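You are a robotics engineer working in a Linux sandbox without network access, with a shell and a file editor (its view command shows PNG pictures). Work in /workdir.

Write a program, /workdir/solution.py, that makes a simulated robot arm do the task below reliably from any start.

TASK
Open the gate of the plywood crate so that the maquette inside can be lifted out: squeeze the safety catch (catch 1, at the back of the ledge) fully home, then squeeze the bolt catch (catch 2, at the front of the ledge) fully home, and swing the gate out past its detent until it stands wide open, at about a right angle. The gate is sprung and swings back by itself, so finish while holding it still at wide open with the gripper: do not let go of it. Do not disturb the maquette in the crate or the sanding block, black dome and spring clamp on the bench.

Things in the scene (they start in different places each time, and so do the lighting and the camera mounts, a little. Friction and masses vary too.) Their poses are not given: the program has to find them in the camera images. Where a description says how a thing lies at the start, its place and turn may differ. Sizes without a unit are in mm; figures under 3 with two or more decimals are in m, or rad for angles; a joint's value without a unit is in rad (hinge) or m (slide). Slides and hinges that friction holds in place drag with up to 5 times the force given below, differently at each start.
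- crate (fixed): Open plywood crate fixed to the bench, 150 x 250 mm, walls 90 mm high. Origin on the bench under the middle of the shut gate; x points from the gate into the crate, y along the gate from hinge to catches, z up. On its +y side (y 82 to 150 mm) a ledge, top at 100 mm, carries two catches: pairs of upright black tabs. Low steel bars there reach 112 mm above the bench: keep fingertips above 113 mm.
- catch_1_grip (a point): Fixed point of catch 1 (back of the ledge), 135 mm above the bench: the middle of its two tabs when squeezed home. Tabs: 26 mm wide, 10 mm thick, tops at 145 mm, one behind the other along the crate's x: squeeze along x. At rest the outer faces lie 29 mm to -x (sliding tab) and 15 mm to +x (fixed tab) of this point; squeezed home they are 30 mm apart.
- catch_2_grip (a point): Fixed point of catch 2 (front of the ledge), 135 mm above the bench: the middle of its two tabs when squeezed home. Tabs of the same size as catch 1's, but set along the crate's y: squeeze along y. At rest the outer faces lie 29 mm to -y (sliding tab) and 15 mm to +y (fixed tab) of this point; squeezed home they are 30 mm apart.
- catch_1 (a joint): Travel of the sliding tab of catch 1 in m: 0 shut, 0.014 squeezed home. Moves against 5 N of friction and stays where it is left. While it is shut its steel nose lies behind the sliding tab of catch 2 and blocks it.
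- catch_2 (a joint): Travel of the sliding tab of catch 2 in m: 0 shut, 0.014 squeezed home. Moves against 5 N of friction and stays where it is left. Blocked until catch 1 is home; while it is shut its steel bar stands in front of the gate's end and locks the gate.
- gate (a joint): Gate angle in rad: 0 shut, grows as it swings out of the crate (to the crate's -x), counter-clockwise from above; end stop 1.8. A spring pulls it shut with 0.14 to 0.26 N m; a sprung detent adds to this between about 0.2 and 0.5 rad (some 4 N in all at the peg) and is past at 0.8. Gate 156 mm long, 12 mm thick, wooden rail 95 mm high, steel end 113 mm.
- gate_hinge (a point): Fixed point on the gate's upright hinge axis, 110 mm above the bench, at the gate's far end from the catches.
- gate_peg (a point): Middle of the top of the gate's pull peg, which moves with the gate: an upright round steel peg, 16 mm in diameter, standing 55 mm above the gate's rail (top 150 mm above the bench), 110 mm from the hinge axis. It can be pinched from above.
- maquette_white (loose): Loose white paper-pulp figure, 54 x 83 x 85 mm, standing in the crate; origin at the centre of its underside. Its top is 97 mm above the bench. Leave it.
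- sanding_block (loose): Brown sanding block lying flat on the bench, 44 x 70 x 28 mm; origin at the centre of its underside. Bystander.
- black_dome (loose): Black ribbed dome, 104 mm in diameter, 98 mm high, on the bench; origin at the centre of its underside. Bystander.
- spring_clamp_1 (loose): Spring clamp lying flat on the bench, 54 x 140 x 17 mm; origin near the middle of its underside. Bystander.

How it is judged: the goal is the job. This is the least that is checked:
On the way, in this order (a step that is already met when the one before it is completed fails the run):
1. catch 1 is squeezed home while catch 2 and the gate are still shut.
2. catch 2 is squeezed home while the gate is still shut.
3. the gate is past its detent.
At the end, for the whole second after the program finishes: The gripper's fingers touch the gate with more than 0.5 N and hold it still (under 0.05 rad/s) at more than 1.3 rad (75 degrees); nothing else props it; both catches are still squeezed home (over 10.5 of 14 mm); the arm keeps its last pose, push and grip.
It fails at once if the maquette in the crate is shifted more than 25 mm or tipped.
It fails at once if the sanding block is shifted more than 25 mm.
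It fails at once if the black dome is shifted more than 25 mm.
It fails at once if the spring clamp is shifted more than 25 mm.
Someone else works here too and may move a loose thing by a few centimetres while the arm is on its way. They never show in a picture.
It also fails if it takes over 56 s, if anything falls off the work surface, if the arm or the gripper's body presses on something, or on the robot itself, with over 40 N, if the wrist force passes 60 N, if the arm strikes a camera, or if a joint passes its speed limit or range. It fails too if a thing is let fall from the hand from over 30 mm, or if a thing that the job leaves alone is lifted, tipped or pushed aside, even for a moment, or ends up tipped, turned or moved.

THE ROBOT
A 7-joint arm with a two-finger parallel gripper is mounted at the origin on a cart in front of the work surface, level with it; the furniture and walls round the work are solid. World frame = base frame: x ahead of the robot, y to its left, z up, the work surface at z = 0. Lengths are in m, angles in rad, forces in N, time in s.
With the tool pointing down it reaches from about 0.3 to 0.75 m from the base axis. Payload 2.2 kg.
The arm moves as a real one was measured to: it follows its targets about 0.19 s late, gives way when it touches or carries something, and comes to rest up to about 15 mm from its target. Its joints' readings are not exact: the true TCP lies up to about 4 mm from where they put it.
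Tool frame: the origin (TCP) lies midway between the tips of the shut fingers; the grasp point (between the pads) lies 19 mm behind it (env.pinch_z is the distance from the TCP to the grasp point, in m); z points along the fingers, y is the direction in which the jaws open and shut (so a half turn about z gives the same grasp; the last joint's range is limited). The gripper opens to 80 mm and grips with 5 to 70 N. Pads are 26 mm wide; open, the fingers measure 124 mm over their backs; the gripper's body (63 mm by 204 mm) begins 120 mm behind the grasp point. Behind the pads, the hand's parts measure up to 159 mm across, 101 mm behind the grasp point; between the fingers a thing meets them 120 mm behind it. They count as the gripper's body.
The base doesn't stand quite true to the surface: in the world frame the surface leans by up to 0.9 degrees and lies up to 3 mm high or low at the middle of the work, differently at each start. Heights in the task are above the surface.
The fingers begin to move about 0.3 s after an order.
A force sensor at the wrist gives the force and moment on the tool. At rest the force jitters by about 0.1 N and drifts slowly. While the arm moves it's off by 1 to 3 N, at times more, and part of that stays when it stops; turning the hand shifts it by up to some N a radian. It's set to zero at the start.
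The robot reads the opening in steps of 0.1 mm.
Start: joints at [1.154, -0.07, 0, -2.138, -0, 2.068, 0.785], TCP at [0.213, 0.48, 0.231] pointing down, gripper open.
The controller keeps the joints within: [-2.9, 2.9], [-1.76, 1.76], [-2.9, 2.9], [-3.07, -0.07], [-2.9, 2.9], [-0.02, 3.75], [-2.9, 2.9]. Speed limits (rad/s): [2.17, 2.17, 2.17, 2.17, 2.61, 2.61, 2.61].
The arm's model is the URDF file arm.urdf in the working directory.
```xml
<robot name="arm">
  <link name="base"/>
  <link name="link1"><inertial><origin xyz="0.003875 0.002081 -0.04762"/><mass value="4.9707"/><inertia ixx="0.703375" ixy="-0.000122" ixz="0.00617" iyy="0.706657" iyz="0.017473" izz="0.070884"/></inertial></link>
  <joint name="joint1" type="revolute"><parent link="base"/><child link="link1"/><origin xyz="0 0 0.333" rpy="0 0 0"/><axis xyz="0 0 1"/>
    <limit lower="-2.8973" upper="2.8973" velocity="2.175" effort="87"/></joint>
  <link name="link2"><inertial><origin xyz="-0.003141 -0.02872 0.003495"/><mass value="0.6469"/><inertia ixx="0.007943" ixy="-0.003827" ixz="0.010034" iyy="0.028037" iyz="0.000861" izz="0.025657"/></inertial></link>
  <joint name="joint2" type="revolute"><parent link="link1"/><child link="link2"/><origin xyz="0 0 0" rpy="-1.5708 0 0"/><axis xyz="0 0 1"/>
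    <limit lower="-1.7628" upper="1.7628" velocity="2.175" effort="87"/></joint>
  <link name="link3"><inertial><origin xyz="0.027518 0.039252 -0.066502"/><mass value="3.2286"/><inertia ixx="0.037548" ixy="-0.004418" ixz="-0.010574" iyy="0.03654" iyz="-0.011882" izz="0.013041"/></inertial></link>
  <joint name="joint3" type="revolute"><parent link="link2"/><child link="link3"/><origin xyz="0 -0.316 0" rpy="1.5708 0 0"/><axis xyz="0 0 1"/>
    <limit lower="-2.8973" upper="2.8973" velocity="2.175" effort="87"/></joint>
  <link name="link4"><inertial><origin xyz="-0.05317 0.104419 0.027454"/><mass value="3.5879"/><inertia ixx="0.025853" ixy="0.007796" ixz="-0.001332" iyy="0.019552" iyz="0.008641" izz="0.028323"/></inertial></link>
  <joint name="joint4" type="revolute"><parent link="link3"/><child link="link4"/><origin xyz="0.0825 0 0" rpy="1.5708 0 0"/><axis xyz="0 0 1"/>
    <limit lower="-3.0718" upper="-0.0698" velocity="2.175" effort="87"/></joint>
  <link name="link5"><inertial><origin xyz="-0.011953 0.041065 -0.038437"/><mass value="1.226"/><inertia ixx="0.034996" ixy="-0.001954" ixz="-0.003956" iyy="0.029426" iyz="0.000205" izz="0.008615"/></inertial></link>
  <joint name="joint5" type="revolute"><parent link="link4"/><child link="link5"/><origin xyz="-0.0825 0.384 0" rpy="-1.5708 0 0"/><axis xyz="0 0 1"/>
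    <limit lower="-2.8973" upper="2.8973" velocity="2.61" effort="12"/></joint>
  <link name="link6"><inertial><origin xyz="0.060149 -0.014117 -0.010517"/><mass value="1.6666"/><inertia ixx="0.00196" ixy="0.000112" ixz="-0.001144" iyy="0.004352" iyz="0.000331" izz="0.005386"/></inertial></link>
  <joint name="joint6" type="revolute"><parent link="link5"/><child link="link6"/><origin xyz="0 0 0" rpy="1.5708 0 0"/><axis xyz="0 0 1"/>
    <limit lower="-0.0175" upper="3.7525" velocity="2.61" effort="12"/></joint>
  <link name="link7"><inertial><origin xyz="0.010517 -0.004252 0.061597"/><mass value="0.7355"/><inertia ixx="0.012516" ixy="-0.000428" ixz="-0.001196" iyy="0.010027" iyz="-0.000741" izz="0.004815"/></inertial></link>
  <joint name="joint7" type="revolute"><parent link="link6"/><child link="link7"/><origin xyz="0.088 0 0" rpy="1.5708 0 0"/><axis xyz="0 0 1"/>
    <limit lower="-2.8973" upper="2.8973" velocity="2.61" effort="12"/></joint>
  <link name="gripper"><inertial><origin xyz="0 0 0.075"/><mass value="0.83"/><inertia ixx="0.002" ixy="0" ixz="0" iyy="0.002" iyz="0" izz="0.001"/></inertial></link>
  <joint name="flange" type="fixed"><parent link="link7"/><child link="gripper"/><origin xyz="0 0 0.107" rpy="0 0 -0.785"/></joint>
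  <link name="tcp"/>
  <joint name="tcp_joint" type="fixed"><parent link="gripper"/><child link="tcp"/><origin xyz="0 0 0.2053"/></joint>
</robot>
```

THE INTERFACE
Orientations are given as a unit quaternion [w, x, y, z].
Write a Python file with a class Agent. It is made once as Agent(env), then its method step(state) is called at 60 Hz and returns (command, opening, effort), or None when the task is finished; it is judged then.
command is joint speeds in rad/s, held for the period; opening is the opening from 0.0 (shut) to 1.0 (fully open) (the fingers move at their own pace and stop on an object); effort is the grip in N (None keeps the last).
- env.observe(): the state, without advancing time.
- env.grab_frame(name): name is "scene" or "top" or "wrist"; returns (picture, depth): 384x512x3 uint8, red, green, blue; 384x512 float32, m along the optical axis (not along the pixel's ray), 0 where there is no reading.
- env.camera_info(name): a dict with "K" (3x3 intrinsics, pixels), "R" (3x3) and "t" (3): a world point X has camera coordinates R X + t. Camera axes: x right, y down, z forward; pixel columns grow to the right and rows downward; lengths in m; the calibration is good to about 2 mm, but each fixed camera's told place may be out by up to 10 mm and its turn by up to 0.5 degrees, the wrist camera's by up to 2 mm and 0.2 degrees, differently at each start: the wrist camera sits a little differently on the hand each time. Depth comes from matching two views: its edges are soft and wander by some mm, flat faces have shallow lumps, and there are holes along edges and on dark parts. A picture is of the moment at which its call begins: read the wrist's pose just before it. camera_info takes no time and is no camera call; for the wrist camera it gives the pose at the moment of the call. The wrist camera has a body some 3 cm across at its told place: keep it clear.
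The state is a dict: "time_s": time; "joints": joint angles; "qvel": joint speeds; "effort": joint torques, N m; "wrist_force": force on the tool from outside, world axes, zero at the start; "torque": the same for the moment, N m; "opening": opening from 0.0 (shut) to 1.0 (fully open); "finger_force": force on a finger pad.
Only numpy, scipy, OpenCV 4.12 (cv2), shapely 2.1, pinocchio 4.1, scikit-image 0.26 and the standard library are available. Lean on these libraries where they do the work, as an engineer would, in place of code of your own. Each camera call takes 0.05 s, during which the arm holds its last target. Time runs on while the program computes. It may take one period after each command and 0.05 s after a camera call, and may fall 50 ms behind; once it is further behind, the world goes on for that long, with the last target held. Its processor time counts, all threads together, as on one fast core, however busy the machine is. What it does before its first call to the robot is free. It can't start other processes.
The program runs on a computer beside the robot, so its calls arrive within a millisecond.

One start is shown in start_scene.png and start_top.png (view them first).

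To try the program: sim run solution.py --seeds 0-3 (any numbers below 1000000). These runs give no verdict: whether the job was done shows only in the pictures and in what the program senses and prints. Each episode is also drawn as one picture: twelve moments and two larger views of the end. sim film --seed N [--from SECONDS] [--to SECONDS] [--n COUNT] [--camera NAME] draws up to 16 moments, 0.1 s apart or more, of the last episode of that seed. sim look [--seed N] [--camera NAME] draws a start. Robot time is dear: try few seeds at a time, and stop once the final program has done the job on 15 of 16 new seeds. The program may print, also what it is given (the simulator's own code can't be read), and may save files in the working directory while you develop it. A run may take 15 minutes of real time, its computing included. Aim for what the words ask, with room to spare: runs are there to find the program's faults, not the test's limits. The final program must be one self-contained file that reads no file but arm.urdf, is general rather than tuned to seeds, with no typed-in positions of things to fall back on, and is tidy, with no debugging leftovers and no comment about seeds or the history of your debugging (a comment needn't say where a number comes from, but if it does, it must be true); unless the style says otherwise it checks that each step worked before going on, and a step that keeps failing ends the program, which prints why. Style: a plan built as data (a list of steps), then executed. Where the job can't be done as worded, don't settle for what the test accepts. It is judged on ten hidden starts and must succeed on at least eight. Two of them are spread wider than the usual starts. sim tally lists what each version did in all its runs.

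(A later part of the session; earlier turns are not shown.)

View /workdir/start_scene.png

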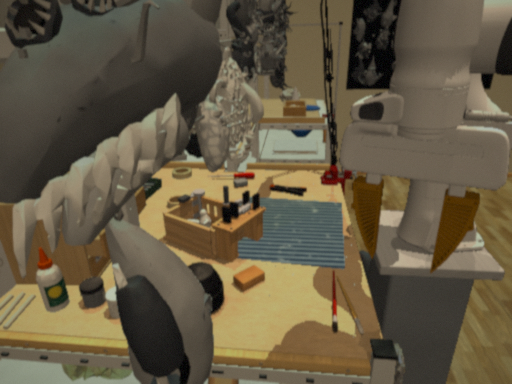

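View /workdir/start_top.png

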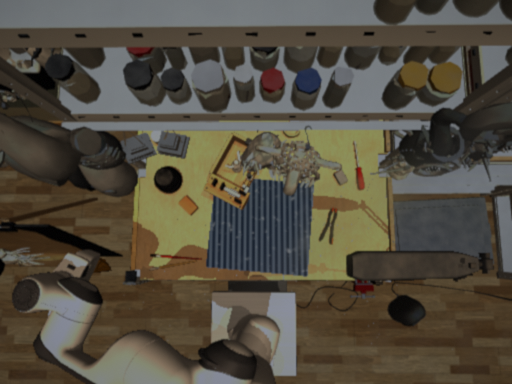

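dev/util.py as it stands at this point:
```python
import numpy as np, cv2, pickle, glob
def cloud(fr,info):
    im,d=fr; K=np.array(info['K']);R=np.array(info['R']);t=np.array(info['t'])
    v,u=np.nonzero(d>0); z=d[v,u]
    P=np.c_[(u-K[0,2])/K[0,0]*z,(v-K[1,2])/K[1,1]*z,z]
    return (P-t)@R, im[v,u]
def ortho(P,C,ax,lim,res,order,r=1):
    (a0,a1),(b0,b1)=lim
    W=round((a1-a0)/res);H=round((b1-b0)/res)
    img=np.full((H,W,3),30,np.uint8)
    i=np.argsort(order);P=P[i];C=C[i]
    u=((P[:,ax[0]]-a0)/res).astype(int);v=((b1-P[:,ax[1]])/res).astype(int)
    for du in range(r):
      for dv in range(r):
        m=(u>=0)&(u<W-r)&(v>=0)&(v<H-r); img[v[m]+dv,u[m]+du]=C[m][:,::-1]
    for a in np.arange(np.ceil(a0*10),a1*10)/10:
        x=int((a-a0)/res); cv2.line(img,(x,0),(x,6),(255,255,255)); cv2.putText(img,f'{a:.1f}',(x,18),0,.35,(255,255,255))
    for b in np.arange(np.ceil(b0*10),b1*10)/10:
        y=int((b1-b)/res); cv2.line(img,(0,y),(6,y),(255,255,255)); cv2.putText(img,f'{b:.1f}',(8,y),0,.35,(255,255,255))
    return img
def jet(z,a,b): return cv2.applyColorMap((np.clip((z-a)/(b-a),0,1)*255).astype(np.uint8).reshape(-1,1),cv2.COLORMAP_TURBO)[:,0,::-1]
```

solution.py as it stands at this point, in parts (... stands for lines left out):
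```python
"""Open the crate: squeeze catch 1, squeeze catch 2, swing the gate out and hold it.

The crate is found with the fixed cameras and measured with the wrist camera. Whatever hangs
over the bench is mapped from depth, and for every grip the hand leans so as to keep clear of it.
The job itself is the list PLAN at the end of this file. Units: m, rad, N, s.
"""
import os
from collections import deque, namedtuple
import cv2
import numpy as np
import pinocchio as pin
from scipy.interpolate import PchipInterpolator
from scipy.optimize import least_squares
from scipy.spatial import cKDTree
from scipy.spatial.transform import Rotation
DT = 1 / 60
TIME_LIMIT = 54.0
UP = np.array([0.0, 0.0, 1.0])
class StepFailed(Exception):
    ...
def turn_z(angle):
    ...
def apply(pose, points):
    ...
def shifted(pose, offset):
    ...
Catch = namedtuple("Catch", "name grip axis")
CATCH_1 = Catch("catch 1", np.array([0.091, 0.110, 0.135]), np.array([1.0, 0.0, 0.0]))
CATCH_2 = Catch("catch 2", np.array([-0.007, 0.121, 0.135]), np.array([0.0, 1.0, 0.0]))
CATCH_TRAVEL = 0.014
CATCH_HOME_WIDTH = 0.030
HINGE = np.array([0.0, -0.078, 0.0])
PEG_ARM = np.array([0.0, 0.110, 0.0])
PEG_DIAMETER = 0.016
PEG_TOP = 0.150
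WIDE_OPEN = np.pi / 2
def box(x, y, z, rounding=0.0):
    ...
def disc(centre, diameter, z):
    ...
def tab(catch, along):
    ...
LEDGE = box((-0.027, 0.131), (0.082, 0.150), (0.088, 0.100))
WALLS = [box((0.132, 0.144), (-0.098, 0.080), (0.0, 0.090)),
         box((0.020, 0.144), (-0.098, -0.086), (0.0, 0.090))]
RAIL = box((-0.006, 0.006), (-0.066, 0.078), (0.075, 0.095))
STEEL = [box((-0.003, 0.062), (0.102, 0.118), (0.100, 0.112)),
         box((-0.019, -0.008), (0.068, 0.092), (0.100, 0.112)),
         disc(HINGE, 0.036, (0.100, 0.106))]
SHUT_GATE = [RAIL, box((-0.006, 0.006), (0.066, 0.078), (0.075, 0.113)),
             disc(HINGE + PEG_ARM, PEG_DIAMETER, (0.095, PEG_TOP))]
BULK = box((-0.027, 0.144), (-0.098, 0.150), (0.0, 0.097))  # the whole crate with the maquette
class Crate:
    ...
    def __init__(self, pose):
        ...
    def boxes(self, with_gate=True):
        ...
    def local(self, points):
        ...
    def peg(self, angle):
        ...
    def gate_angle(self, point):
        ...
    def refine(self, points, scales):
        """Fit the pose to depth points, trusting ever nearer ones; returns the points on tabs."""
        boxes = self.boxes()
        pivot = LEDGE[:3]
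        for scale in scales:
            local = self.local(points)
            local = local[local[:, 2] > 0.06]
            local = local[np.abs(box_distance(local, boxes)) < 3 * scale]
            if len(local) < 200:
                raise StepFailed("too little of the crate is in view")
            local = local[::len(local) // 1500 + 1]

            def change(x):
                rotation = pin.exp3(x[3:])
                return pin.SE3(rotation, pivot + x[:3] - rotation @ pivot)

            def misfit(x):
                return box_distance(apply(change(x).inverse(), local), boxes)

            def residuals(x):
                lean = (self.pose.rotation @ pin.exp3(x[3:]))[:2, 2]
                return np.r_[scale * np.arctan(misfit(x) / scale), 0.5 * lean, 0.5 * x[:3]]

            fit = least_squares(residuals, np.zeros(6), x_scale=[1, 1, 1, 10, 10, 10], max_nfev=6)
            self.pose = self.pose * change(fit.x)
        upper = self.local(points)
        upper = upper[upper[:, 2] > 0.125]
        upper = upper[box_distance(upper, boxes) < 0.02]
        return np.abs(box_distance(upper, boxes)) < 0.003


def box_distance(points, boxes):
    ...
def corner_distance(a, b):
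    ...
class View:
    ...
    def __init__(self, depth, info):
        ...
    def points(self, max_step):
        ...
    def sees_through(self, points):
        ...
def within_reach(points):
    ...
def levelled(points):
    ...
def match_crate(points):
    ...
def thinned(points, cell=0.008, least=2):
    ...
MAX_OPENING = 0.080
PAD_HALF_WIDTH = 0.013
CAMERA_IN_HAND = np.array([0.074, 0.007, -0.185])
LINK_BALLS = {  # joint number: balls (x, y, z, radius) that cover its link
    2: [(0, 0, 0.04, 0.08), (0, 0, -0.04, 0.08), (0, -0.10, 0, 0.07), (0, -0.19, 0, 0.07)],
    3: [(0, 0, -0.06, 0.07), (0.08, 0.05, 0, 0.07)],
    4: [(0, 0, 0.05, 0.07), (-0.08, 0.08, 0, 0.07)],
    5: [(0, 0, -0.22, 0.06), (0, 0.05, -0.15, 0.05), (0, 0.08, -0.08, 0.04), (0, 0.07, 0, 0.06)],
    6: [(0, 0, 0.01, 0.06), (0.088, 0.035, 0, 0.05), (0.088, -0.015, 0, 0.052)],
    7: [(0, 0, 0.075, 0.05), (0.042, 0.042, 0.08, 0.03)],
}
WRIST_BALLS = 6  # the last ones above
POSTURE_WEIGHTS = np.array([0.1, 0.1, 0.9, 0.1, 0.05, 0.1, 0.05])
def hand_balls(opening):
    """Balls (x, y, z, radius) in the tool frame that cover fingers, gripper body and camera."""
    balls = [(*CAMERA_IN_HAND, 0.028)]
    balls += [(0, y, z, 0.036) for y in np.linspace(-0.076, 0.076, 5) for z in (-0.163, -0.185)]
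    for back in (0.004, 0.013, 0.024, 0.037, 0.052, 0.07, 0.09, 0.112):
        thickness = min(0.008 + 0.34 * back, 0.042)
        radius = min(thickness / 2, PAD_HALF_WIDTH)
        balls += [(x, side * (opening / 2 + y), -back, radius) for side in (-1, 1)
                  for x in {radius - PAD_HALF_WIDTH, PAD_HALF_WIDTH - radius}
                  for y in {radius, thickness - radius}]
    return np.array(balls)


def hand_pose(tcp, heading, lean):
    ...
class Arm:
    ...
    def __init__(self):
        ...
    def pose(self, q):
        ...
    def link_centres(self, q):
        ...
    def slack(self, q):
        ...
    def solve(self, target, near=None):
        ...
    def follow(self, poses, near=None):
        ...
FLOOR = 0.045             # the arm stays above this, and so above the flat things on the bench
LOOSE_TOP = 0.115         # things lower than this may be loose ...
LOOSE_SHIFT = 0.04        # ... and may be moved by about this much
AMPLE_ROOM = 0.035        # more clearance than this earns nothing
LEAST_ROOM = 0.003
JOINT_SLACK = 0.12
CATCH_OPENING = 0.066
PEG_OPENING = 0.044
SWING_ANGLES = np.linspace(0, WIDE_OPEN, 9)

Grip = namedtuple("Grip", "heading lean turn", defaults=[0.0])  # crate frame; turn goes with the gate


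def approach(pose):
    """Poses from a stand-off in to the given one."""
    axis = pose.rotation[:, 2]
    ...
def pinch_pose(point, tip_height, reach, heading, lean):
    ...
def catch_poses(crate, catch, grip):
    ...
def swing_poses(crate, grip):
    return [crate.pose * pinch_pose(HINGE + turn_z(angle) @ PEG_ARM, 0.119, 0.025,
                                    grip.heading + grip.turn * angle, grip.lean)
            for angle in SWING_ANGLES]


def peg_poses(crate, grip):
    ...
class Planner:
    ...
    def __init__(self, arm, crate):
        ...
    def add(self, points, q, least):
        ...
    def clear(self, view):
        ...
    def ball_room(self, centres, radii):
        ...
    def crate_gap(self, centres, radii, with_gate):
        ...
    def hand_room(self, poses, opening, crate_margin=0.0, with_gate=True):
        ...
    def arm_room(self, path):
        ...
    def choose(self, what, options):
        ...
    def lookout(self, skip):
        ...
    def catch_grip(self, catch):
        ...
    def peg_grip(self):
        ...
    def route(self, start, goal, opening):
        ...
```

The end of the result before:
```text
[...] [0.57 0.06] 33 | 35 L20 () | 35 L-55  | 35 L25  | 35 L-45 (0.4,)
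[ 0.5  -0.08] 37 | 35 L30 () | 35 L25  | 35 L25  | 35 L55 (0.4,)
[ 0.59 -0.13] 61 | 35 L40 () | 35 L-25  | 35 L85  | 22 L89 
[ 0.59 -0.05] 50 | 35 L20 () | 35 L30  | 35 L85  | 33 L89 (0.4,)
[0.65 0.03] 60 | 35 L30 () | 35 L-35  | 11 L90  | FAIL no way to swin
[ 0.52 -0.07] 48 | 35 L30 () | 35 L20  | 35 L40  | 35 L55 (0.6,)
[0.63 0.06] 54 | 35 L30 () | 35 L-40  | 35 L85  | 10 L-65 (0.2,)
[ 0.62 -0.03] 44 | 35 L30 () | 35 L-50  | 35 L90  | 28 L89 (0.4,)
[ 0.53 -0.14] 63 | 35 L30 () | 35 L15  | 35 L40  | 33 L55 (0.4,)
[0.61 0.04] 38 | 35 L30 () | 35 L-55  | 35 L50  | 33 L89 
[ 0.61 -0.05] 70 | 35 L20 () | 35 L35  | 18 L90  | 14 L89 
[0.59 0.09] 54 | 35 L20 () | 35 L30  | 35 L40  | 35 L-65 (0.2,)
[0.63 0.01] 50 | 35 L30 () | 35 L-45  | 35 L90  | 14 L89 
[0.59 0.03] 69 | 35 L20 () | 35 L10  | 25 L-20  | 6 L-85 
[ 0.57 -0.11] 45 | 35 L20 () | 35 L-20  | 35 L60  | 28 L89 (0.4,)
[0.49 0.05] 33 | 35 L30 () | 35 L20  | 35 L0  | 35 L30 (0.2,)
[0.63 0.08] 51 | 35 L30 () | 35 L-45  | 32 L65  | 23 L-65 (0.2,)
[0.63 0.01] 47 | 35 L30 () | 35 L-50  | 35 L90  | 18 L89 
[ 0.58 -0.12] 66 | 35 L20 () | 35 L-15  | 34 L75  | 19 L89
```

```bash
cd /workdir; sed -i 's/(\*CAMERA_IN_HAND, 0.028)/(*CAMERA_IN_HAND, 0.024)/' solution.py; cat >> solution.py <<'E'


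# ---------------------------------------------------------------- moving

LAG = 0.2             # the arm is this far behind its target
TRIM_GAIN = 2.5       # 1/s; integral action against the joints' friction
TRIM_LIMIT = 0.07
SQUEEZE_FORCE = 60.0
PEG_FORCE = 20.0


class Robot:
    """Motions and senses. Motions are generators that yield once for each control period."""

    def __init__(self, env, arm):
        self.env, self.arm = env, arm
        self.state = env.observe()
        self.reference = self.q.copy()   # where the arm should be
        self.target = self.q.copy()      # where its controller has been told to go
        self.trim = np.zeros(7)
        self.trimming = True
        self.history = deque([self.reference], maxlen=round(LAG / DT))
        self.opening, self.effort = MAX_OPENING, PEG_FORCE

    @property
    def q(self):
        return np.asarray(self.state["joints"])

    @property
    def width(self):
        return self.state["opening"] * MAX_OPENING

    @property
    def force(self):
        return np.asarray(self.state["wrist_force"])

    def command(self):
        self.history.append(self.reference)
        due = self.history[0]
        if self.trimming:
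            speed = np.abs(self.reference - due).max() / LAG
            calm = np.exp(-(speed / 0.5) ** 2)
            self.trim += DT * (calm * TRIM_GAIN * (due - self.q) - (1 - calm) * self.trim)
            self.trim = np.clip(self.trim, -TRIM_LIMIT, TRIM_LIMIT)
        limit = 0.85 * self.arm.model.velocityLimit
        speeds = np.clip((self.reference + self.trim - self.target) / DT, -limit, limit)
        self.target = self.target + speeds * DT
        return speeds, self.opening / MAX_OPENING, self.effort

    def view(self, camera):
        self.state = self.env.observe()
        info = self.env.camera_info(camera)
        return View(self.env.grab_frame(camera)[1], info)

    def wait(self, seconds):
        for _ in range(round(seconds / DT)):
            yield

    def move(self, path, speed, max_force=np.inf, watch=None):
        """Follow a joint path, the TCP at up to the given speed; stop if something resists."""
        path = np.vstack([self.reference, path])
        tcp = np.array([self.arm.pose(q).translation for q in path])
        joint_times = np.abs(np.diff(path, axis=0)) / (0.65 * self.arm.model.velocityLimit)
        times = np.maximum(joint_times.max(1), np.linalg.norm(np.diff(tcp, axis=0), axis=1) / speed)
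        path = path[np.r_[True, times > 1e-4]]
        if len(path) < 2:
            return
        knots = np.r_[0, np.cumsum(times[times > 1e-4])]
        ramp = np.hanning(round(0.6 / DT))
        rate = np.convolve(np.ones(int(np.ceil(knots[-1] / DT))), ramp)
        unloaded = self.force
        for q in PchipInterpolator(knots, path)(knots[-1] * np.cumsum(rate) / rate.sum()):
            self.reference = q
            yield
            load = np.linalg.norm(self.force - unloaded)
            if load > max_force:
                self.reference, self.trim = self.q.copy(), np.zeros(7)
                raise StepFailed(f"the hand met a force of {load:.0f} N")
            if watch:
                watch()

    def settle(self, tolerance, patience=1.5):
        """Wait until the arm is at rest and on its reference."""
        goal = self.arm.pose(self.reference)
        yield from self.wait(LAG)
        for _ in range(round(patience / DT)):
            miss = np.linalg.norm(self.arm.pose(self.q).translation - goal.translation)
            if miss < tolerance and np.abs(self.state["qvel"]).max() < 0.03:
                return
            yield
        if miss > tolerance + 0.004:
            raise StepFailed(f"the hand stays {1000 * miss:.0f} mm from where it should be")

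    def fingers_rest(self):
        """Wait until the fingers have stopped."""
        widths = deque(maxlen=round(0.25 / DT))
        yield from self.wait(0.35)
        for _ in range(round(3.0 / DT)):
            widths.append(self.width)
            if len(widths) == widths.maxlen and np.ptp(widths) < 0.00025:
                return
            yield


# ---------------------------------------------------------------- the job

class Job:
    """The steps that a plan can use. Each checks its result and raises StepFailed."""

    def __init__(self, robot):
        self.robot, self.arm = robot, robot.arm
        self.crate = self.planner = None
        self.tried_lookouts = []
        self.way_out = None   # joint path that takes the fingers away from the crate

    def find_crate(self):
        yield
        points = np.vstack([levelled(within_reach(self.robot.view(camera).points(0.04)))
                            for camera in ("scene", "top")])
        pose, score = match_crate(points)
        if score < 0.35:
            raise StepFailed(f"nothing on the bench looks like the crate (best match {score:.2f})")
        self.crate = Crate(pose)
        self.planner = Planner(self.arm, self.crate)
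        self.planner.add(points, self.robot.q, least=2)

    def measure_crate(self):
        lookout, q = self.planner.lookout(self.tried_lookouts)
        self.tried_lookouts.append(lookout)
        yield from self.travel(q, MAX_OPENING)
        if not self.look(scales=(0.012, 0.006, 0.003, 0.002), max_shift=0.04):
            raise StepFailed("the tabs and the peg are not where the crate's outline puts them")

    def squeeze(self, catch):
        robot = self.robot
        grip, q = self.planner.catch_grip(catch)
        yield from self.reach(q, CATCH_OPENING, lambda: catch_poses(self.crate, catch, grip))

        # The hand moves on by half the tab's travel, so as to end centred on the squeezed pair.
        along = self.crate.pose.rotation @ catch.axis
        centred = self.path([shifted(self.arm.pose(robot.reference), CATCH_TRAVEL / 2 * along)])
        robot.trimming = False
        robot.opening, robot.effort = 0.0, SQUEEZE_FORCE
        yield from robot.wait(0.3)
        yield from robot.move(centred, 0.03)
        yield from robot.fingers_rest()
        width = robot.width
        print(f"  squeezed to {1000 * width:.1f} mm")
        if abs(width - CATCH_HOME_WIDTH) > 0.002:
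            raise StepFailed(f"the fingers stop at {1000 * width:.1f} mm, "
                             f"not at {1000 * CATCH_HOME_WIDTH:.0f} mm")
        self.crate.home.add(catch.name)
        yield from self.withdraw(CATCH_OPENING)

    def open_gate(self):
        robot = self.robot
        grip, q = self.planner.peg_grip()
        yield from self.reach(q, PEG_OPENING, lambda: approach(swing_poses(self.crate, grip)[0]))
        swing = self.path(swing_poses(self.crate, grip)[1:])
        robot.trimming = False
        robot.opening, robot.effort = 0.0, PEG_FORCE
        yield from robot.fingers_rest()
        self.check_peg_held()
        self.way_out = None
        robot.trimming = True
        try:
            yield from robot.move(swing, 0.05, max_force=30, watch=self.check_peg_held)
            yield from robot.wait(0.4)
            self.check_peg_held()
        except StepFailed:
            self.way_out = self.path(approach(self.arm.pose(robot.reference))[::-1])
            raise

    def hold_gate(self):
        robot = self.robot
        robot.trimming = False
        angles = deque(maxlen=round(0.7 / DT))
        for _ in range(round(3.0 / DT)):
            yield
            self.check_peg_held()
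            hand = self.arm.pose(robot.q)
            angles.append(self.crate.gate_angle(apply(hand, -PEG_DEPTH * UP)))
            if len(angles) == angles.maxlen and np.ptp(angles) < 0.004:
                break
        else:
            raise StepFailed("the gate does not come to rest")
        print(f"  holding the gate at {np.degrees(angles[-1]):.0f} degrees")
        if angles[-1] < WIDE_OPEN - 0.15:
            raise StepFailed("the gate is not wide open")

    def recover(self):
        """After a failure: get the fingers clear of the crate."""
        if self.way_out is not None:
            yield from self.withdraw(min(self.robot.width + 0.03, CATCH_OPENING))
        yield from self.robot.wait(0.3)

    def check_peg_held(self):
        if abs(self.robot.width - PEG_DIAMETER) > 0.005:
            raise StepFailed(f"the peg is not between the fingers ({1000 * self.robot.width:.1f} mm)")

    def path(self, poses):
        path = self.arm.follow(poses, self.robot.reference)
        if path is None or self.arm.slack(path) < TRIM_LIMIT:
            raise StepFailed("the pose is out of the arm's reach")
        return path

    def travel(self, q, opening):
        route = self.planner.route(self.robot.reference, q, opening)
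        self.robot.opening = opening
        yield from self.robot.move(route, 0.35, max_force=25)
        yield from self.robot.settle(0.008)

    def look(self, scales, max_shift):
        """Update the crate's pose and the obstacle map from the wrist; False if the fit is poor."""
        view = self.robot.view("wrist")
        points = within_reach(view.points(0.04))
        before = self.crate.pose
        on_model = self.crate.refine(points, scales)
        shift = np.linalg.norm(apply(self.crate.pose, LEDGE[:3]) - apply(before, LEDGE[:3]))
        good = on_model.sum() > 150 and on_model.mean() > 0.6 and shift < max_shift
        if not good:
            self.crate.pose = before
        self.planner.clear(view)
        self.planner.add(points, self.robot.q, least=3)
        return good

    def reach(self, stand_off, opening, poses):
        """Go to the stand-off, look again, and follow poses() in to the grip."""
        yield from self.travel(stand_off, opening)
        self.look(scales=(0.004, 0.002), max_shift=0.012)
        way_in = self.path(poses())
        self.way_out = way_in[:1]
        yield from self.robot.move(way_in[:1], 0.08)
        yield from self.robot.settle(0.003)
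        yield from self.robot.move(way_in, 0.08, max_force=12)
        yield from self.robot.settle(0.002)
        self.way_out = way_in[::-1]

    def withdraw(self, opening):
        self.robot.opening = opening
        yield from self.robot.fingers_rest()
        self.robot.trimming = True
        way_out, self.way_out = self.way_out, None
        yield from self.robot.move(way_out, 0.15, max_force=35)


Step = namedtuple("Step", "name action arguments tries")

PLAN = [
    Step("find the crate", Job.find_crate, (), 2),
    Step("measure the crate", Job.measure_crate, (), 3),
    Step("squeeze catch 1", Job.squeeze, (CATCH_1,), 3),
    Step("squeeze catch 2", Job.squeeze, (CATCH_2,), 3),
    Step("swing the gate open", Job.open_gate, (), 2),
    Step("hold the gate still", Job.hold_gate, (), 1),
]


class Agent:
    """Executes PLAN, one control period for each call of step."""

    def __init__(self, env):
        self.robot = Robot(env, Arm())
        self.job = Job(self.robot)
        self.execution = self.execute(PLAN)

    def execute(self, plan):
        for step in plan:
            for attempt in range(1, step.tries + 1):
                print(f"{self.robot.state['time_s']:5.1f} s  {step.name}")
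                try:
                    yield from step.action(self.job, *step.arguments)
                    break
                except StepFailed as failure:
                    if attempt == step.tries:
                        raise StepFailed(f"could not {step.name}: {failure}") from None
                    print(f"  failed: {failure}")
                    yield from self.job.recover()

    def step(self, state):
        self.robot.state = state
        try:
            if state["time_s"] > TIME_LIMIT:
                raise StepFailed("out of time")
            next(self.execution)
        except StopIteration:
            print(f"{state['time_s']:5.1f} s  done")
            return None
        except StepFailed as failure:
            print(f"stopped: {failure}")
            return None
        return self.robot.command()
E
python - <<'E'
s=open('solution.py').read()
def rep(a,b):
    global s
    assert s.count(a)==1,a
    s=s.replace(a,b)
rep("0.119, 0.025,","0.119, PEG_DEPTH,")
rep("PEG_OPENING = 0.044\n","PEG_OPENING = 0.044\nPEG_DEPTH = 0.025          # how far behind the fingertips the peg is pinched\n")
rep('''                raise StepFailed("too little of the crate is in view")
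''','''                return np.zeros(1, bool)
''')
open('solution.py','w').write(s)
E
cat > dev/tail.py <<'E'

import pickle,time
_A=Agent;_views=[];_refine=Crate.refine;_view=Robot.view
def refine(self,points,scales):
    b=self.pose;r=_refine(self,points,scales);d=b.inverse()*self.pose
    print('   fit',r.sum(),round(r.mean(),2),'shift',np.round(1e3*(apply(d,LEDGE[:3])-LEDGE[:3]),1),np.round(np.degrees(pin.log3(d.rotation)),1),'pose',np.round(self.pose.translation,3),round(np.degrees(pin.log3(self.pose.rotation)[2]),1))
    _views[-1]['fit']=self.pose.homogeneous;_views[-1]['home']=set(self.home);return r
def view(self,camera):
    self.state=self.env.observe();info=self.env.camera_info(camera);im,d=self.env.grab_frame(camera)
    _views.append(dict(cam=camera,im=im,d=d,info=info,q=self.q));return View(d,info)
_choose=Planner.choose
def choose(self,w,o):
    r=_choose(self,w,o);print('   ',np.round(np.degrees(r[0][:2])),r[0][2:]);return r
Crate.refine=refine;Robot.view=view;Planner.choose=choose
class Agent(_A):
    log=None
    def step(s,st):
        if s.log is None:s.log=[];_views.clear()
        r=_A.step(s,st);b=s.robot
        s.log.append((st,b.reference.copy(),b.trim.copy(),b.opening))
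        if r is None:
            b.view('wrist');b.view('scene');n=f'r{time.time_ns()}';print(n)
            pickle.dump((_views,s.log,s.job.crate.pose.homogeneous),open(f'/workdir/data/{n}.pk','wb'))
        return r
E
cat solution.py dev/tail.py > dbg.py; sim run dbg.py --seeds 0
```

```text
seed 0: ran (30.67 s, 0.88 s of it while the program computed)
  peaks (forces smoothed over 0.04 s; joint_speed as a share of its limit): {'wrist_N': 12.59, 'joint_speed': 0.62}
  printed:
      0.0 s  find the crate
      0.1 s  measure the crate
      look at the crate: 35 mm of room
        [ 0. 20.] ()
       fit 991 1.0 shift [-0.8 -9.6  1.5] [ 0.2 -0.2  1.2] pose [ 0.596 -0.074  0.001] 41.2
      2.9 s  squeeze catch 1
      reach catch 1: 35 mm of room
        [ 90. -40.] (0.0,)
       fit 1669 1.0 shift [ 8.2 -0.4  2.9] [-0.3 -0.6 -1. ] pose [ 0.601 -0.069  0.004] 40.2
      squeezed to 25.7 mm
      failed: the fingers stop at 25.7 mm, not at 30 mm
     13.6 s  squeeze catch 1
      reach catch 1: 35 mm of room
        [ 90. -40.] (0.0,)
       fit 1450 0.88 shift [-0.6 -0.1  0.1] [ 0.  0. -0.] pose [ 0.601 -0.07   0.004] 40.2
      squeezed to 25.7 mm
      failed: the fingers stop at 25.7 mm, not at 30 mm
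     22.8 s  squeeze catch 1
      reach catch 1: 35 mm of room
        [ 90. -40.] (0.0,)
       fit 1304 0.84 shift [ 1.1 -0.1  0.1] [ 0.1  0.  -0.1] pose [ 0.601 -0.069  0.004] 40.0
      squeezed to 25.6 mm
    stopped: could not squeeze catch 1: the fingers stop at 25.6 mm, not at 30 mm
    r1799218840062136857
seed 0 drawn, picture: /workdir/pics/film_18_0.png
1 run
```

```bash
cd /workdir; cat > dev/tr.py <<'E'
import sys;sys.path.insert(0,'.')
from util import *
from solution import *
np.set_printoptions(precision=1,suppress=True,linewidth=170)
f=sys.argv[1];f=sorted(glob.glob('data/r*.pk'))[int(f)] if len(f)<4 else f'data/{f}.pk'
views,log,H=pickle.load(open(f,'rb'));arm=Arm();cr=Crate(pin.SE3(H))
t0,t1,n=float(sys.argv[2]),float(sys.argv[3]),int(sys.argv[4])
for i in range(12,len(log),n):
    st,ref,trim,op=log[i]
    if t0<=st['time_s']<=t1:
        a=arm.pose(st['joints']);b=arm.pose(log[i-12][1]);R=cr.pose.rotation
        print(f"{st['time_s']:.2f}",cr.local(a.translation)*1e3,'err',(a.translation-b.translation)@R*1e3,round(np.degrees(np.linalg.norm(pin.log3(a.rotation.T@b.rotation))),1),'F',st['wrist_force']@R,f"w {st['opening']*80:.1f} ff {st['finger_force']:.1f} trim {abs(trim).max():.3f}")
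ims=[v['im'][:,:,::-1] for v in views[2:]];ims+=[ims[0]*0]*(-len(ims)%3)
cv2.imwrite('m.png',np.vstack([np.hstack(ims[i:i+3]) for i in range(0,len(ims),3)]))
E
python dev/tr.py -1 2.5 14 8
```

View /workdir/m.png

```text
2.61 [-43.7 145.9 254. ] err [-2.5 -1.7 -2.3] 0.6 F [-0.  -4.   0.8] w 80.0 ff 0.0 trim 0.044
2.74 [-43.6 148.7 255.2] err [-2.4  1.1 -1.2] 0.1 F [ 0.7 -3.2  0.4] w 80.0 ff 0.0 trim 0.044
3.19 [-42.5 150.3 256.5] err [-1.3  2.7  0.2] 0.4 F [ 0.6 -3.8  0.9] w 80.0 ff 0.0 trim 0.040
3.33 [-42.5 150.3 256.5] err [-1.3  2.7  0.2] 0.4 F [ 0.6 -3.8  1. ] w 80.0 ff 0.0 trim 0.036
3.46 [-42.4 150.5 256.4] err [-1.   2.7  0.2] 0.4 F [ 0.5 -3.9  1.4] w 80.0 ff 0.0 trim 0.032
3.59 [-44.2 151.6 253.6] err [ 1.7 -2.   0.2] 0.8 F [ 0.2 -3.8  1.4] w 72.4 ff 0.0 trim 0.028
3.73 [-47.5 157.4 246.9] err [ 0.3 -4.5  2.2] 1.2 F [-1.4 -2.8  1.5] w 66.4 ff 0.0 trim 0.024
3.86 [-44.9 167.5 235.5] err [-4.3  0.7  4.9] 2.7 F [ 0.7 -2.   0.3] w 66.0 ff 0.0 trim 0.021
3.99 [-33.9 174.6 222.5] err [-8.7  7.6  5.5] 4.1 F [0.4 1.2 0.6] w 66.0 ff 0.0 trim 0.019
4.12 [-13.3 175.  212.1] err [-11.5  11.1   6.7] 4.8 F [-2.5 -1.1 -1.9] w 66.0 ff 0.0 trim 0.016
4.26 [ 15.8 171.8 203.5] err [-14.   12.8   7.1] 5.8 F [-2.7 -0.1 -0.4] w 66.0 ff 0.0 trim 0.014
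4.39 [ 45.6 168.2 194.3] err [-15.   15.4   3.4] 6.9 F [-2.1  3.2 -2.8] w 66.0 ff 0.0 trim 0.011
4.53 [ 64.7 161.5 186.7] err [-9.2 13.8 -2.9] 4.1 F [-1.5  1.2 -3.1] w 66.0 ff 0.0 trim 0.032
4.66 [ 73.9 152.5 183.5] err [-1.7  5.7 -5.9] 1.2 F [-3.3 -0.5 -2.8] w 66.0 ff 0.0 trim 0.039
4.79 [ 78.4 145.7 183.8] err [ 2.8 -1.  -5.6] 1.2 F [-3.7  0.1 -2.6] w 66.0 ff 0.0 trim 0.038
4.92 [ 80.4 143.  185.8] err [ 4.7 -3.8 -3.6] 1.6 F [-3.3  0.1 -2.1] w 66.0 ff 0.0 trim 0.033
5.23 [ 81.2 143.5 187.5] err [ 5.5 -3.2 -1.9] 1.7 F [-3.9  0.2 -2.1] w 66.0 ff 0.0 trim 0.028
5.37 [ 81.1 143.4 187.5] err [ 5.4 -3.3 -1.9] 1.7 F [-3.8  0.3 -2.1] w 66.0 ff 0.0 trim 0.027
5.50 [ 81.  143.3 187.5] err [ 5.3 -3.5 -1.9] 1.7 F [-4.   0.3 -2.2] w 66.0 ff 0.0 trim 0.025
5.63 [ 81.1 143.3 187.7] err [ 4.2 -3.4 -2.2] 1.6 F [-4.   0.6 -2.2] w 66.0 ff 0.0 trim 0.024
5.77 [ 81.9 143.6 189.1] err [ 1.9 -3.  -2. ] 1.4 F [-3.6 -0.2 -2.1] w 66.0 ff 0.0 trim 0.025
5.90 [ 83.4 144.1 191.1] err [ 0.6 -2.4 -1. ] 1.0 F [-3.9 -0.2 -1.7] w 66.0 ff 0.0 trim 0.026
6.03 [ 84.2 144.5 192.6] err [ 0.8 -2.   0.2] 0.7 F [-3.4  0.3 -2.2] w 66.0 ff 0.0 trim 0.027
6.17 [ 84.3 144.6 193.3] err [ 0.8 -1.9  0.8] 0.5 F [-3.6  0.5 -2.2] w 66.0 ff 0.0 trim 0.028
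6.30 [ 84.2 144.5 193.5] err [ 0.8 -1.9  1.1] 0.4 F [-3.6  0.3 -2.3] w 66.0 ff 0.0 trim 0.028
6.43 [ 84.2 144.5 193.5] err [ 0.7 -2.   1.1] 0.4 F [-3.4  0.3 -2.3] w 66.0 ff 0.0 trim 0.028
6.57 [ 84.2 144.5 193.5] err [ 0.7 -1.4  1.9] 0.4 F [-3.5  0.3 -2.4] w 66.0 ff 0.0 trim 0.028
6.70 [ 84.1 144.4 193.5] err [0.6 1.  5.3] 0.4 F [-3.   0.3 -1.9] w 66.0 ff 0.0 trim 0.026
6.83 [ 82.1 142.5 190.5] err [-1.4  4.2  9.3] 0.5 F [-3.3  0.2 -1.4] w 66.0 ff 0.0 trim 0.020
6.97 [ 78.3 137.7 182. ] err [-5.1  5.4  9.4] 1.1 F [-3.7  0.6 -1.5] w 66.0 ff 0.0 trim 0.017
7.10 [ 77.2 130.4 170.1] err [-6.3  4.2  6.1] 1.1 F [-3.   0.6 -1.2] w 66.0 ff 0.0 trim 0.021
7.23 [ 76.7 122.5 156.9] err [-6.7  2.4  1.5] 1.0 F [-2.7  1.1 -2.5] w 66.0 ff 0.0 trim 0.024
7.37 [ 76.3 115.6 144.5] err [-7.2  1.7 -2.4] 0.8 F [-3.2  0.2 -2. ] w 66.0 ff 0.0 trim 0.028
7.50 [ 76.9 109.7 134.8] err [-6.6  1.6 -3.8] 0.7 F [-3.5  0.5 -2.1] w 66.0 ff 0.0 trim 0.031
7.63 [ 78.8 104.9 128.5] err [-4.7  1.3 -3.8] 0.5 F [-3.6  0.4 -2.6] w 66.0 ff 0.0 trim 0.033
7.77 [ 81.3 102.1 125.8] err [-2.2  0.4 -3.7] 0.4 F [-3.4  0.5 -2.3] w 66.0 ff 0.0 trim 0.034
7.90 [ 83.7 101.  126.1] err [ 0.2 -0.4 -3.1] 0.2 F [-3.1  0.5 -1.9] w 66.0 ff 0.0 trim 0.034
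8.03 [ 85.2 100.4 127.3] err [ 1.7 -1.  -1.9] 0.0 F [-3.6  0.2 -2.1] w 66.0 ff 0.0 trim 0.033
8.17 [ 85.7 100.1 127.8] err [ 2.2 -1.2 -1.3] 0.1 F [-3.4  0.4 -2. ] w 66.0 ff 0.0 trim 0.033
8.30 [ 85.7 100.1 127.9] err [ 2.2 -1.2 -1.3] 0.1 F [-3.4  0.3 -2.2] w 66.0 ff 0.0 trim 0.033
8.43 [ 85.7 100.1 127.9] err [ 2.2 -1.2 -1.3] 0.1 F [-3.5  0.3 -2.1] w 66.0 ff 0.0 trim 0.032
8.57 [ 85.7 100.1 127.9] err [ 2.2 -1.2 -1.3] 0.1 F [-3.4  0.3 -2.1] w 66.0 ff 0.0 trim 0.032
8.70 [ 85.7 100.1 127.9] err [ 2.2 -1.2 -1.3] 0.1 F [-3.4  0.3 -2.1] w 66.0 ff 0.0 trim 0.032
8.83 [ 85.7 100.1 127.9] err [ 2.2 -1.2 -1.3] 0.1 F [-3.5  0.3 -2.1] w 66.0 ff 0.0 trim 0.031
8.97 [ 85.7 100.1 127.9] err [ 2.2 -1.2 -1.3] 0.1 F [-3.5  0.3 -2. ] w 66.0 ff 0.0 trim 0.031
9.10 [ 85.7 100.1 127.9] err [ 2.2 -1.2 -1.3] 0.1 F [-3.4  0.4 -2.1] w 66.0 ff 0.0 trim 0.030
9.23 [ 85.7 100.1 127.9] err [ 2.2 -1.2 -1.3] 0.1 F [-3.5  0.3 -2.1] w 66.0 ff 0.0 trim 0.030
9.37 [ 85.7 100.1 127.9] err [ 2.2 -1.2 -1.3] 0.1 F [-3.4  0.2 -2.1] w 66.0 ff 0.0 trim 0.030
9.50 [ 85.7 100.1 127.9] err [ 2.2 -1.2 -1.3] 0.1 F [-3.5  0.3 -2.1] w 66.0 ff 0.0 trim 0.029
9.63 [ 85.7 100.1 127.9] err [ 2.2 -1.2 -1.3] 0.1 F [-3.4  0.3 -2.1] w 66.0 ff 0.0 trim 0.029
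9.77 [ 85.7 100.1 127.9] err [ 2.2 -1.2 -1.3] 0.1 F [-3.5  0.4 -2. ] w 65.6 ff 0.0 trim 0.029
9.90 [ 85.7 100.1 127.9] err [ 2.2 -1.2 -1.3] 0.1 F [-3.5  0.4 -2.1] w 55.2 ff 0.0 trim 0.029
10.03 [ 81.5  99.7 127.4] err [-2.  -1.7 -1.8] 0.4 F [-10.9   5.5   2. ] w 42.3 ff 4.2 trim 0.029
10.17 [ 86.2 100.  127.6] err [ 2.1 -1.4 -1.6] 0.4 F [ 5.3 -5.5 -9.8] w 29.3 ff 17.6 trim 0.029
10.30 [ 88.  100.  127.5] err [ 1.8 -1.4 -1.7] 0.6 F [-5.2  0.7 -2.3] w 25.8 ff 60.0 trim 0.029
10.43 [ 88.  100.  127.5] err [-0.8 -1.5 -1.7] 0.6 F [-5.1  0.7 -2.1] w 25.7 ff 60.0 trim 0.029
10.57 [ 88.  100.  127.5] err [-2.3 -1.5 -1.7] 0.6 F [-5.2  0.8 -2. ] w 25.7 ff 60.0 trim 0.029
10.70 [ 88.  100.  127.5] err [-2.5 -1.5 -1.7] 0.6 F [-5.1  0.7 -2. ] w 25.7 ff 60.0 trim 0.029
10.83 [ 88.  100.  127.5] err [-2.5 -1.5 -1.7] 0.6 F [-5.2  0.8 -2. ] w 25.7 ff 60.0 trim 0.029
10.97 [ 88.  100.  127.5] err [-2.5 -1.5 -1.7] 0.6 F [-5.1  0.8 -1.9] w 25.7 ff 60.0 trim 0.029
11.10 [ 88.  100.  127.5] err [-2.5 -1.5 -1.7] 0.6 F [-5.1  0.7 -2. ] w 25.7 ff 60.0 trim 0.029
11.23 [ 88.  100.  127.5] err [-2.5 -1.5 -1.7] 0.6 F [-5.   0.8 -2. ] w 25.7 ff 60.0 trim 0.029
11.37 [ 88.  100.  127.5] err [-2.5 -1.5 -1.7] 0.6 F [-5.2  0.8 -1.9] w 25.7 ff 60.0 trim 0.029
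11.50 [ 87.5  99.8 127.5] err [-3.  -1.6 -1.6] 0.5 F [-5.4  1.  -2.8] w 28.2 ff 9.4 trim 0.029
11.63 [ 88.1 100.1 127.9] err [-2.3 -1.4 -1.2] 0.5 F [-3.8  0.2 -1.7] w 39.7 ff 0.0 trim 0.029
11.77 [ 88.4 100.2 128.1] err [-2.  -1.3 -1.1] 0.6 F [-3.5  0.2 -2.1] w 52.6 ff 0.0 trim 0.029
11.90 [ 88.4 100.2 128.1] err [-2.  -1.3 -1.1] 0.6 F [-3.5  0.2 -2.2] w 55.5 ff 0.0 trim 0.029
12.03 [ 88.4 100.2 128.1] err [-2.  -1.3 -1.1] 0.6 F [-3.5  0.2 -2.2] w 55.7 ff 0.0 trim 0.029
12.17 [ 88.4 100.2 128.1] err [-2.  -1.3 -1.1] 0.6 F [-3.5  0.2 -2.2] w 55.7 ff 0.0 trim 0.028
12.30 [ 88.5 100.2 128.1] err [-2.  -1.2 -1. ] 0.6 F [-3.5  0.4 -2.3] w 55.7 ff 0.0 trim 0.023
12.43 [ 88.9 100.4 128.3] err [-1.3 -1.  -0.8] 0.6 F [-3.5  0.5 -2.1] w 55.7 ff 0.0 trim 0.018
12.57 [ 88.9 100.4 128.4] err [ 3.3 -0.8  0.1] 0.7 F [-3.3  0.5 -2.5] w 55.7 ff 0.0 trim 0.015
12.70 [ 90.  101.7 133. ] err [ 6.8 -3.2 -2.9] 0.6 F [-4.4 -0.9 -2.9] w 55.7 ff 0.0 trim 0.014
12.83 [ 92.8 109.  146.2] err [ 9.3 -7.9 -4.7] 1.2 F [-4.2  0.5 -2.1] w 55.7 ff 0.0 trim 0.020
12.97 [ 95.3 121.8 164.6] err [11.8 -6.6 -2.4] 1.5 F [-2.7 -0.5 -1.2] w 55.7 ff 0.0 trim 0.030
13.10 [ 94.6 135.2 182.5] err [11.1 -3.4  1. ] 1.5 F [-2.3  1.1 -2.1] w 55.7 ff 0.0 trim 0.040
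13.23 [ 90.6 144.4 194.4] err [ 7.1 -0.4  4.5] 1.2 F [-3.2  0.8 -1.8] w 55.7 ff 0.0 trim 0.046
13.37 [ 85.2 147.7 198.3] err [1.7 1.3 6. ] 0.8 F [-3.5  0.2 -2. ] w 55.7 ff 0.0 trim 0.045
13.50 [ 81.1 149.3 196.9] err [-2.3  2.9  4.5] 0.3 F [-3.8  0.7 -2.1] w 55.7 ff 0.0 trim 0.040
13.63 [ 79.1 150.1 194.7] err [-4.4  3.6  2.3] 0.2 F [-3.7  0.4 -2.5] w 55.7 ff 0.0 trim 0.034
13.77 [ 78.6 150.2 194.2] err [-4.8  3.8  1.8] 0.2 F [-3.5  0.2 -1.9] w 55.7 ff 0.0 trim 0.033
13.90 [ 78.4 149.8 194.2] err [-5.1  3.3  1.8] 0.2 F [-3.6  0.3 -1.9] w 56.1 ff 0.0 trim 0.033
```

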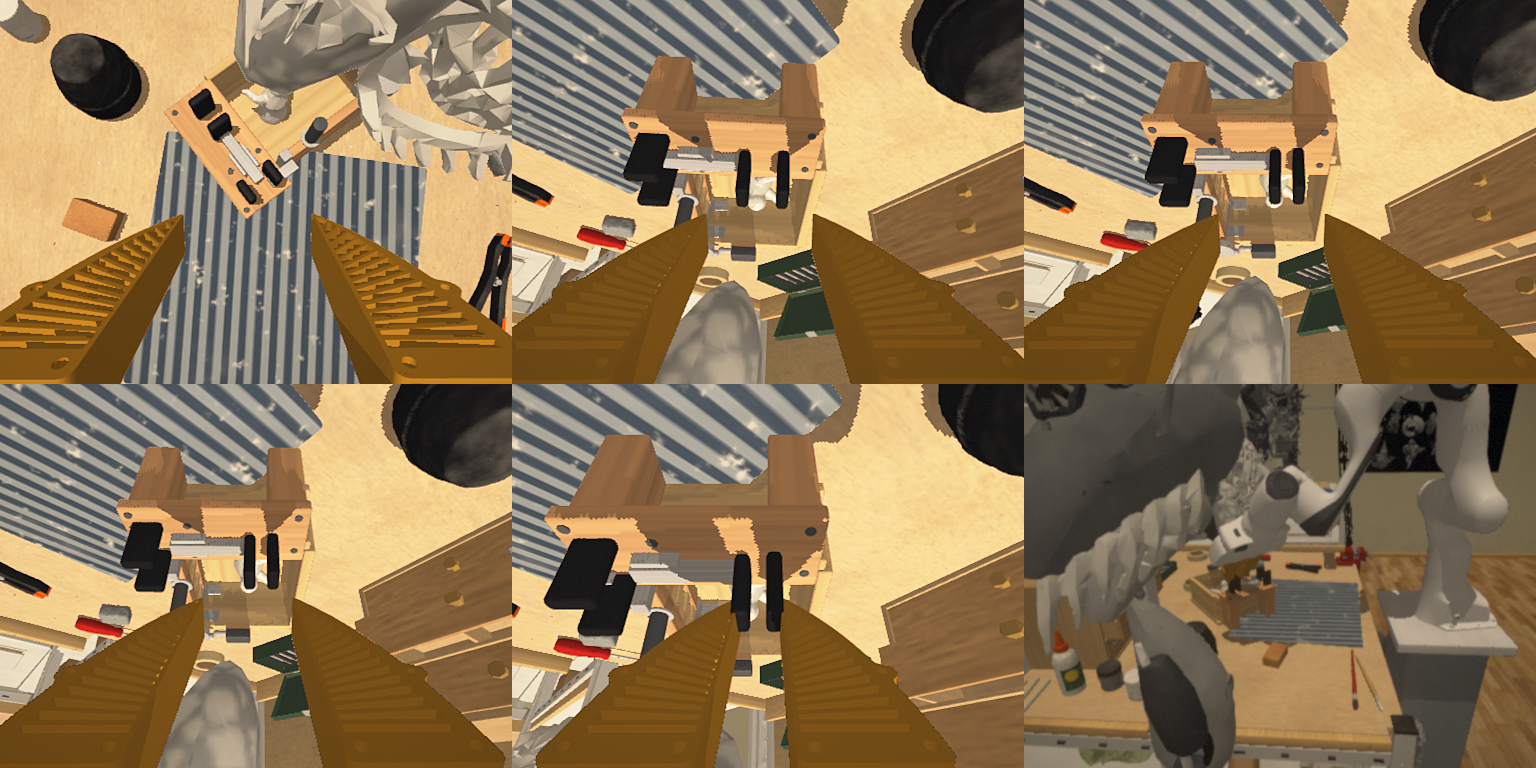

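```bash
cd /workdir; cat > dev/id2.py <<'E'
import sys;sys.path.insert(0,'.')
from util import *
from solution import *
from scipy.ndimage import gaussian_filter1d as gf
np.set_printoptions(precision=3,suppress=True,linewidth=170)
arm=Arm();sets=[]
fr,log=pickle.load(open(sorted(glob.glob('data/s*.pk'))[-1],'rb'))
sets.append([(l[0],l[1]) for l in log])
for f in sorted(glob.glob('data/r*.pk')):
    v,log,H=pickle.load(open(f,'rb'));sets.append([(b[0],a[1]+a[2]) for a,b in zip(log,log[1:])])
rows=[]
for L in sets:
    t=np.array([l[0]['time_s'] for l in L]);tt=np.arange(t[0],t[-1],1/60);I=lambda A:np.array([np.interp(tt,t,c) for c in np.array(A).T]).T
    q=I([l[0]['joints'] for l in L]);u=I([l[1] for l in L]);ff=np.interp(tt,t,[l[0]['finger_force'] for l in L])
    v=gf(np.gradient(q,axis=0)*60,1.5,axis=0);a=np.gradient(v,axis=0)*60
    for i in range(5,len(q),2):
        if ff[i]>0: continue
        J=pin.computeFrameJacobian(arm.model,arm.data,q[i],arm.model.getFrameId('gripper'),pin.LOCAL_WORLD_ALIGNED)
        rows.append((u[i-2]-q[i],v[i],pin.rnea(arm.model,arm.data,q[i],v[i],a[i])-pin.computeGeneralizedGravity(arm.model,arm.data,q[i]),J[:3].T@J[:3],J[3:].T@J[3:],a[i]))
e,v,Ma,A,B,a=[np.array(x) for x in zip(*rows)]
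mv=lambda M,x:np.einsum('nij,nj->ni',M,x)
m=abs(v)>.02
def res(p):
    return ((p[:7]*e+p[7]*mv(A,e)+p[8]*mv(B,e))-(p[9:16]*v+p[16]*mv(A,v)+p[17]*mv(B,v))-Ma-p[32:39]*a-p[18:25]*np.sign(v)-p[25:32])
p0=np.r_[40,30,50,25,35,25,10,750,15,4,6,5,5,3,2,1,37,2,np.zeros(21)]
r=least_squares(lambda x:res(np.r_[p0[:9],x])[m],p0[9:]);p=np.r_[p0[:9],r.x];print(p[9:18],p[18:25],p[25:32],p[32:],[res(p)[m[:,j],j].std().round(2) for j in range(7)])
r=least_squares(lambda x:res(np.r_[p0[:7],x])[m],p0[7:]);p=np.r_[p0[:7],r.x];print(p[7:9],p[9:18],p[18:25],p[25:32],p[32:],[res(p)[m[:,j],j].std().round(2) for j in range(7)])
E
python dev/id2.py
```

```text
[ 5.731  8.989  3.808  8.123  4.743  2.664  1.609 98.885  2.542] [1.245 1.571 1.273 1.439 1.261 0.557 0.387] [-0.15  -1.629  0.432  0.929  0.065  0.065  0.076] [ 1.496  1.395  2.976  0.677  0.273 -0.134  0.157] [np.float64(0.45), np.float64(0.51), np.float64(0.71), np.float64(0.45), np.float64(0.14), np.float64(0.26), np.float64(0.12)]
[276.941   9.097] [ 6.623  7.913  7.304  6.432  4.816  3.603  1.606 32.09   1.555] [0.712 0.969 0.513 0.775 1.193 0.534 0.338] [-0.138 -0.807  0.213  0.329  0.072  0.025  0.06 ] [0.33  0.316 0.13  0.392 0.243 0.18  0.125] [np.float64(0.16), np.float64(0.15), np.float64(0.13), np.float64(0.15), np.float64(0.1), np.float64(0.1), np.float64(0.07)]
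```

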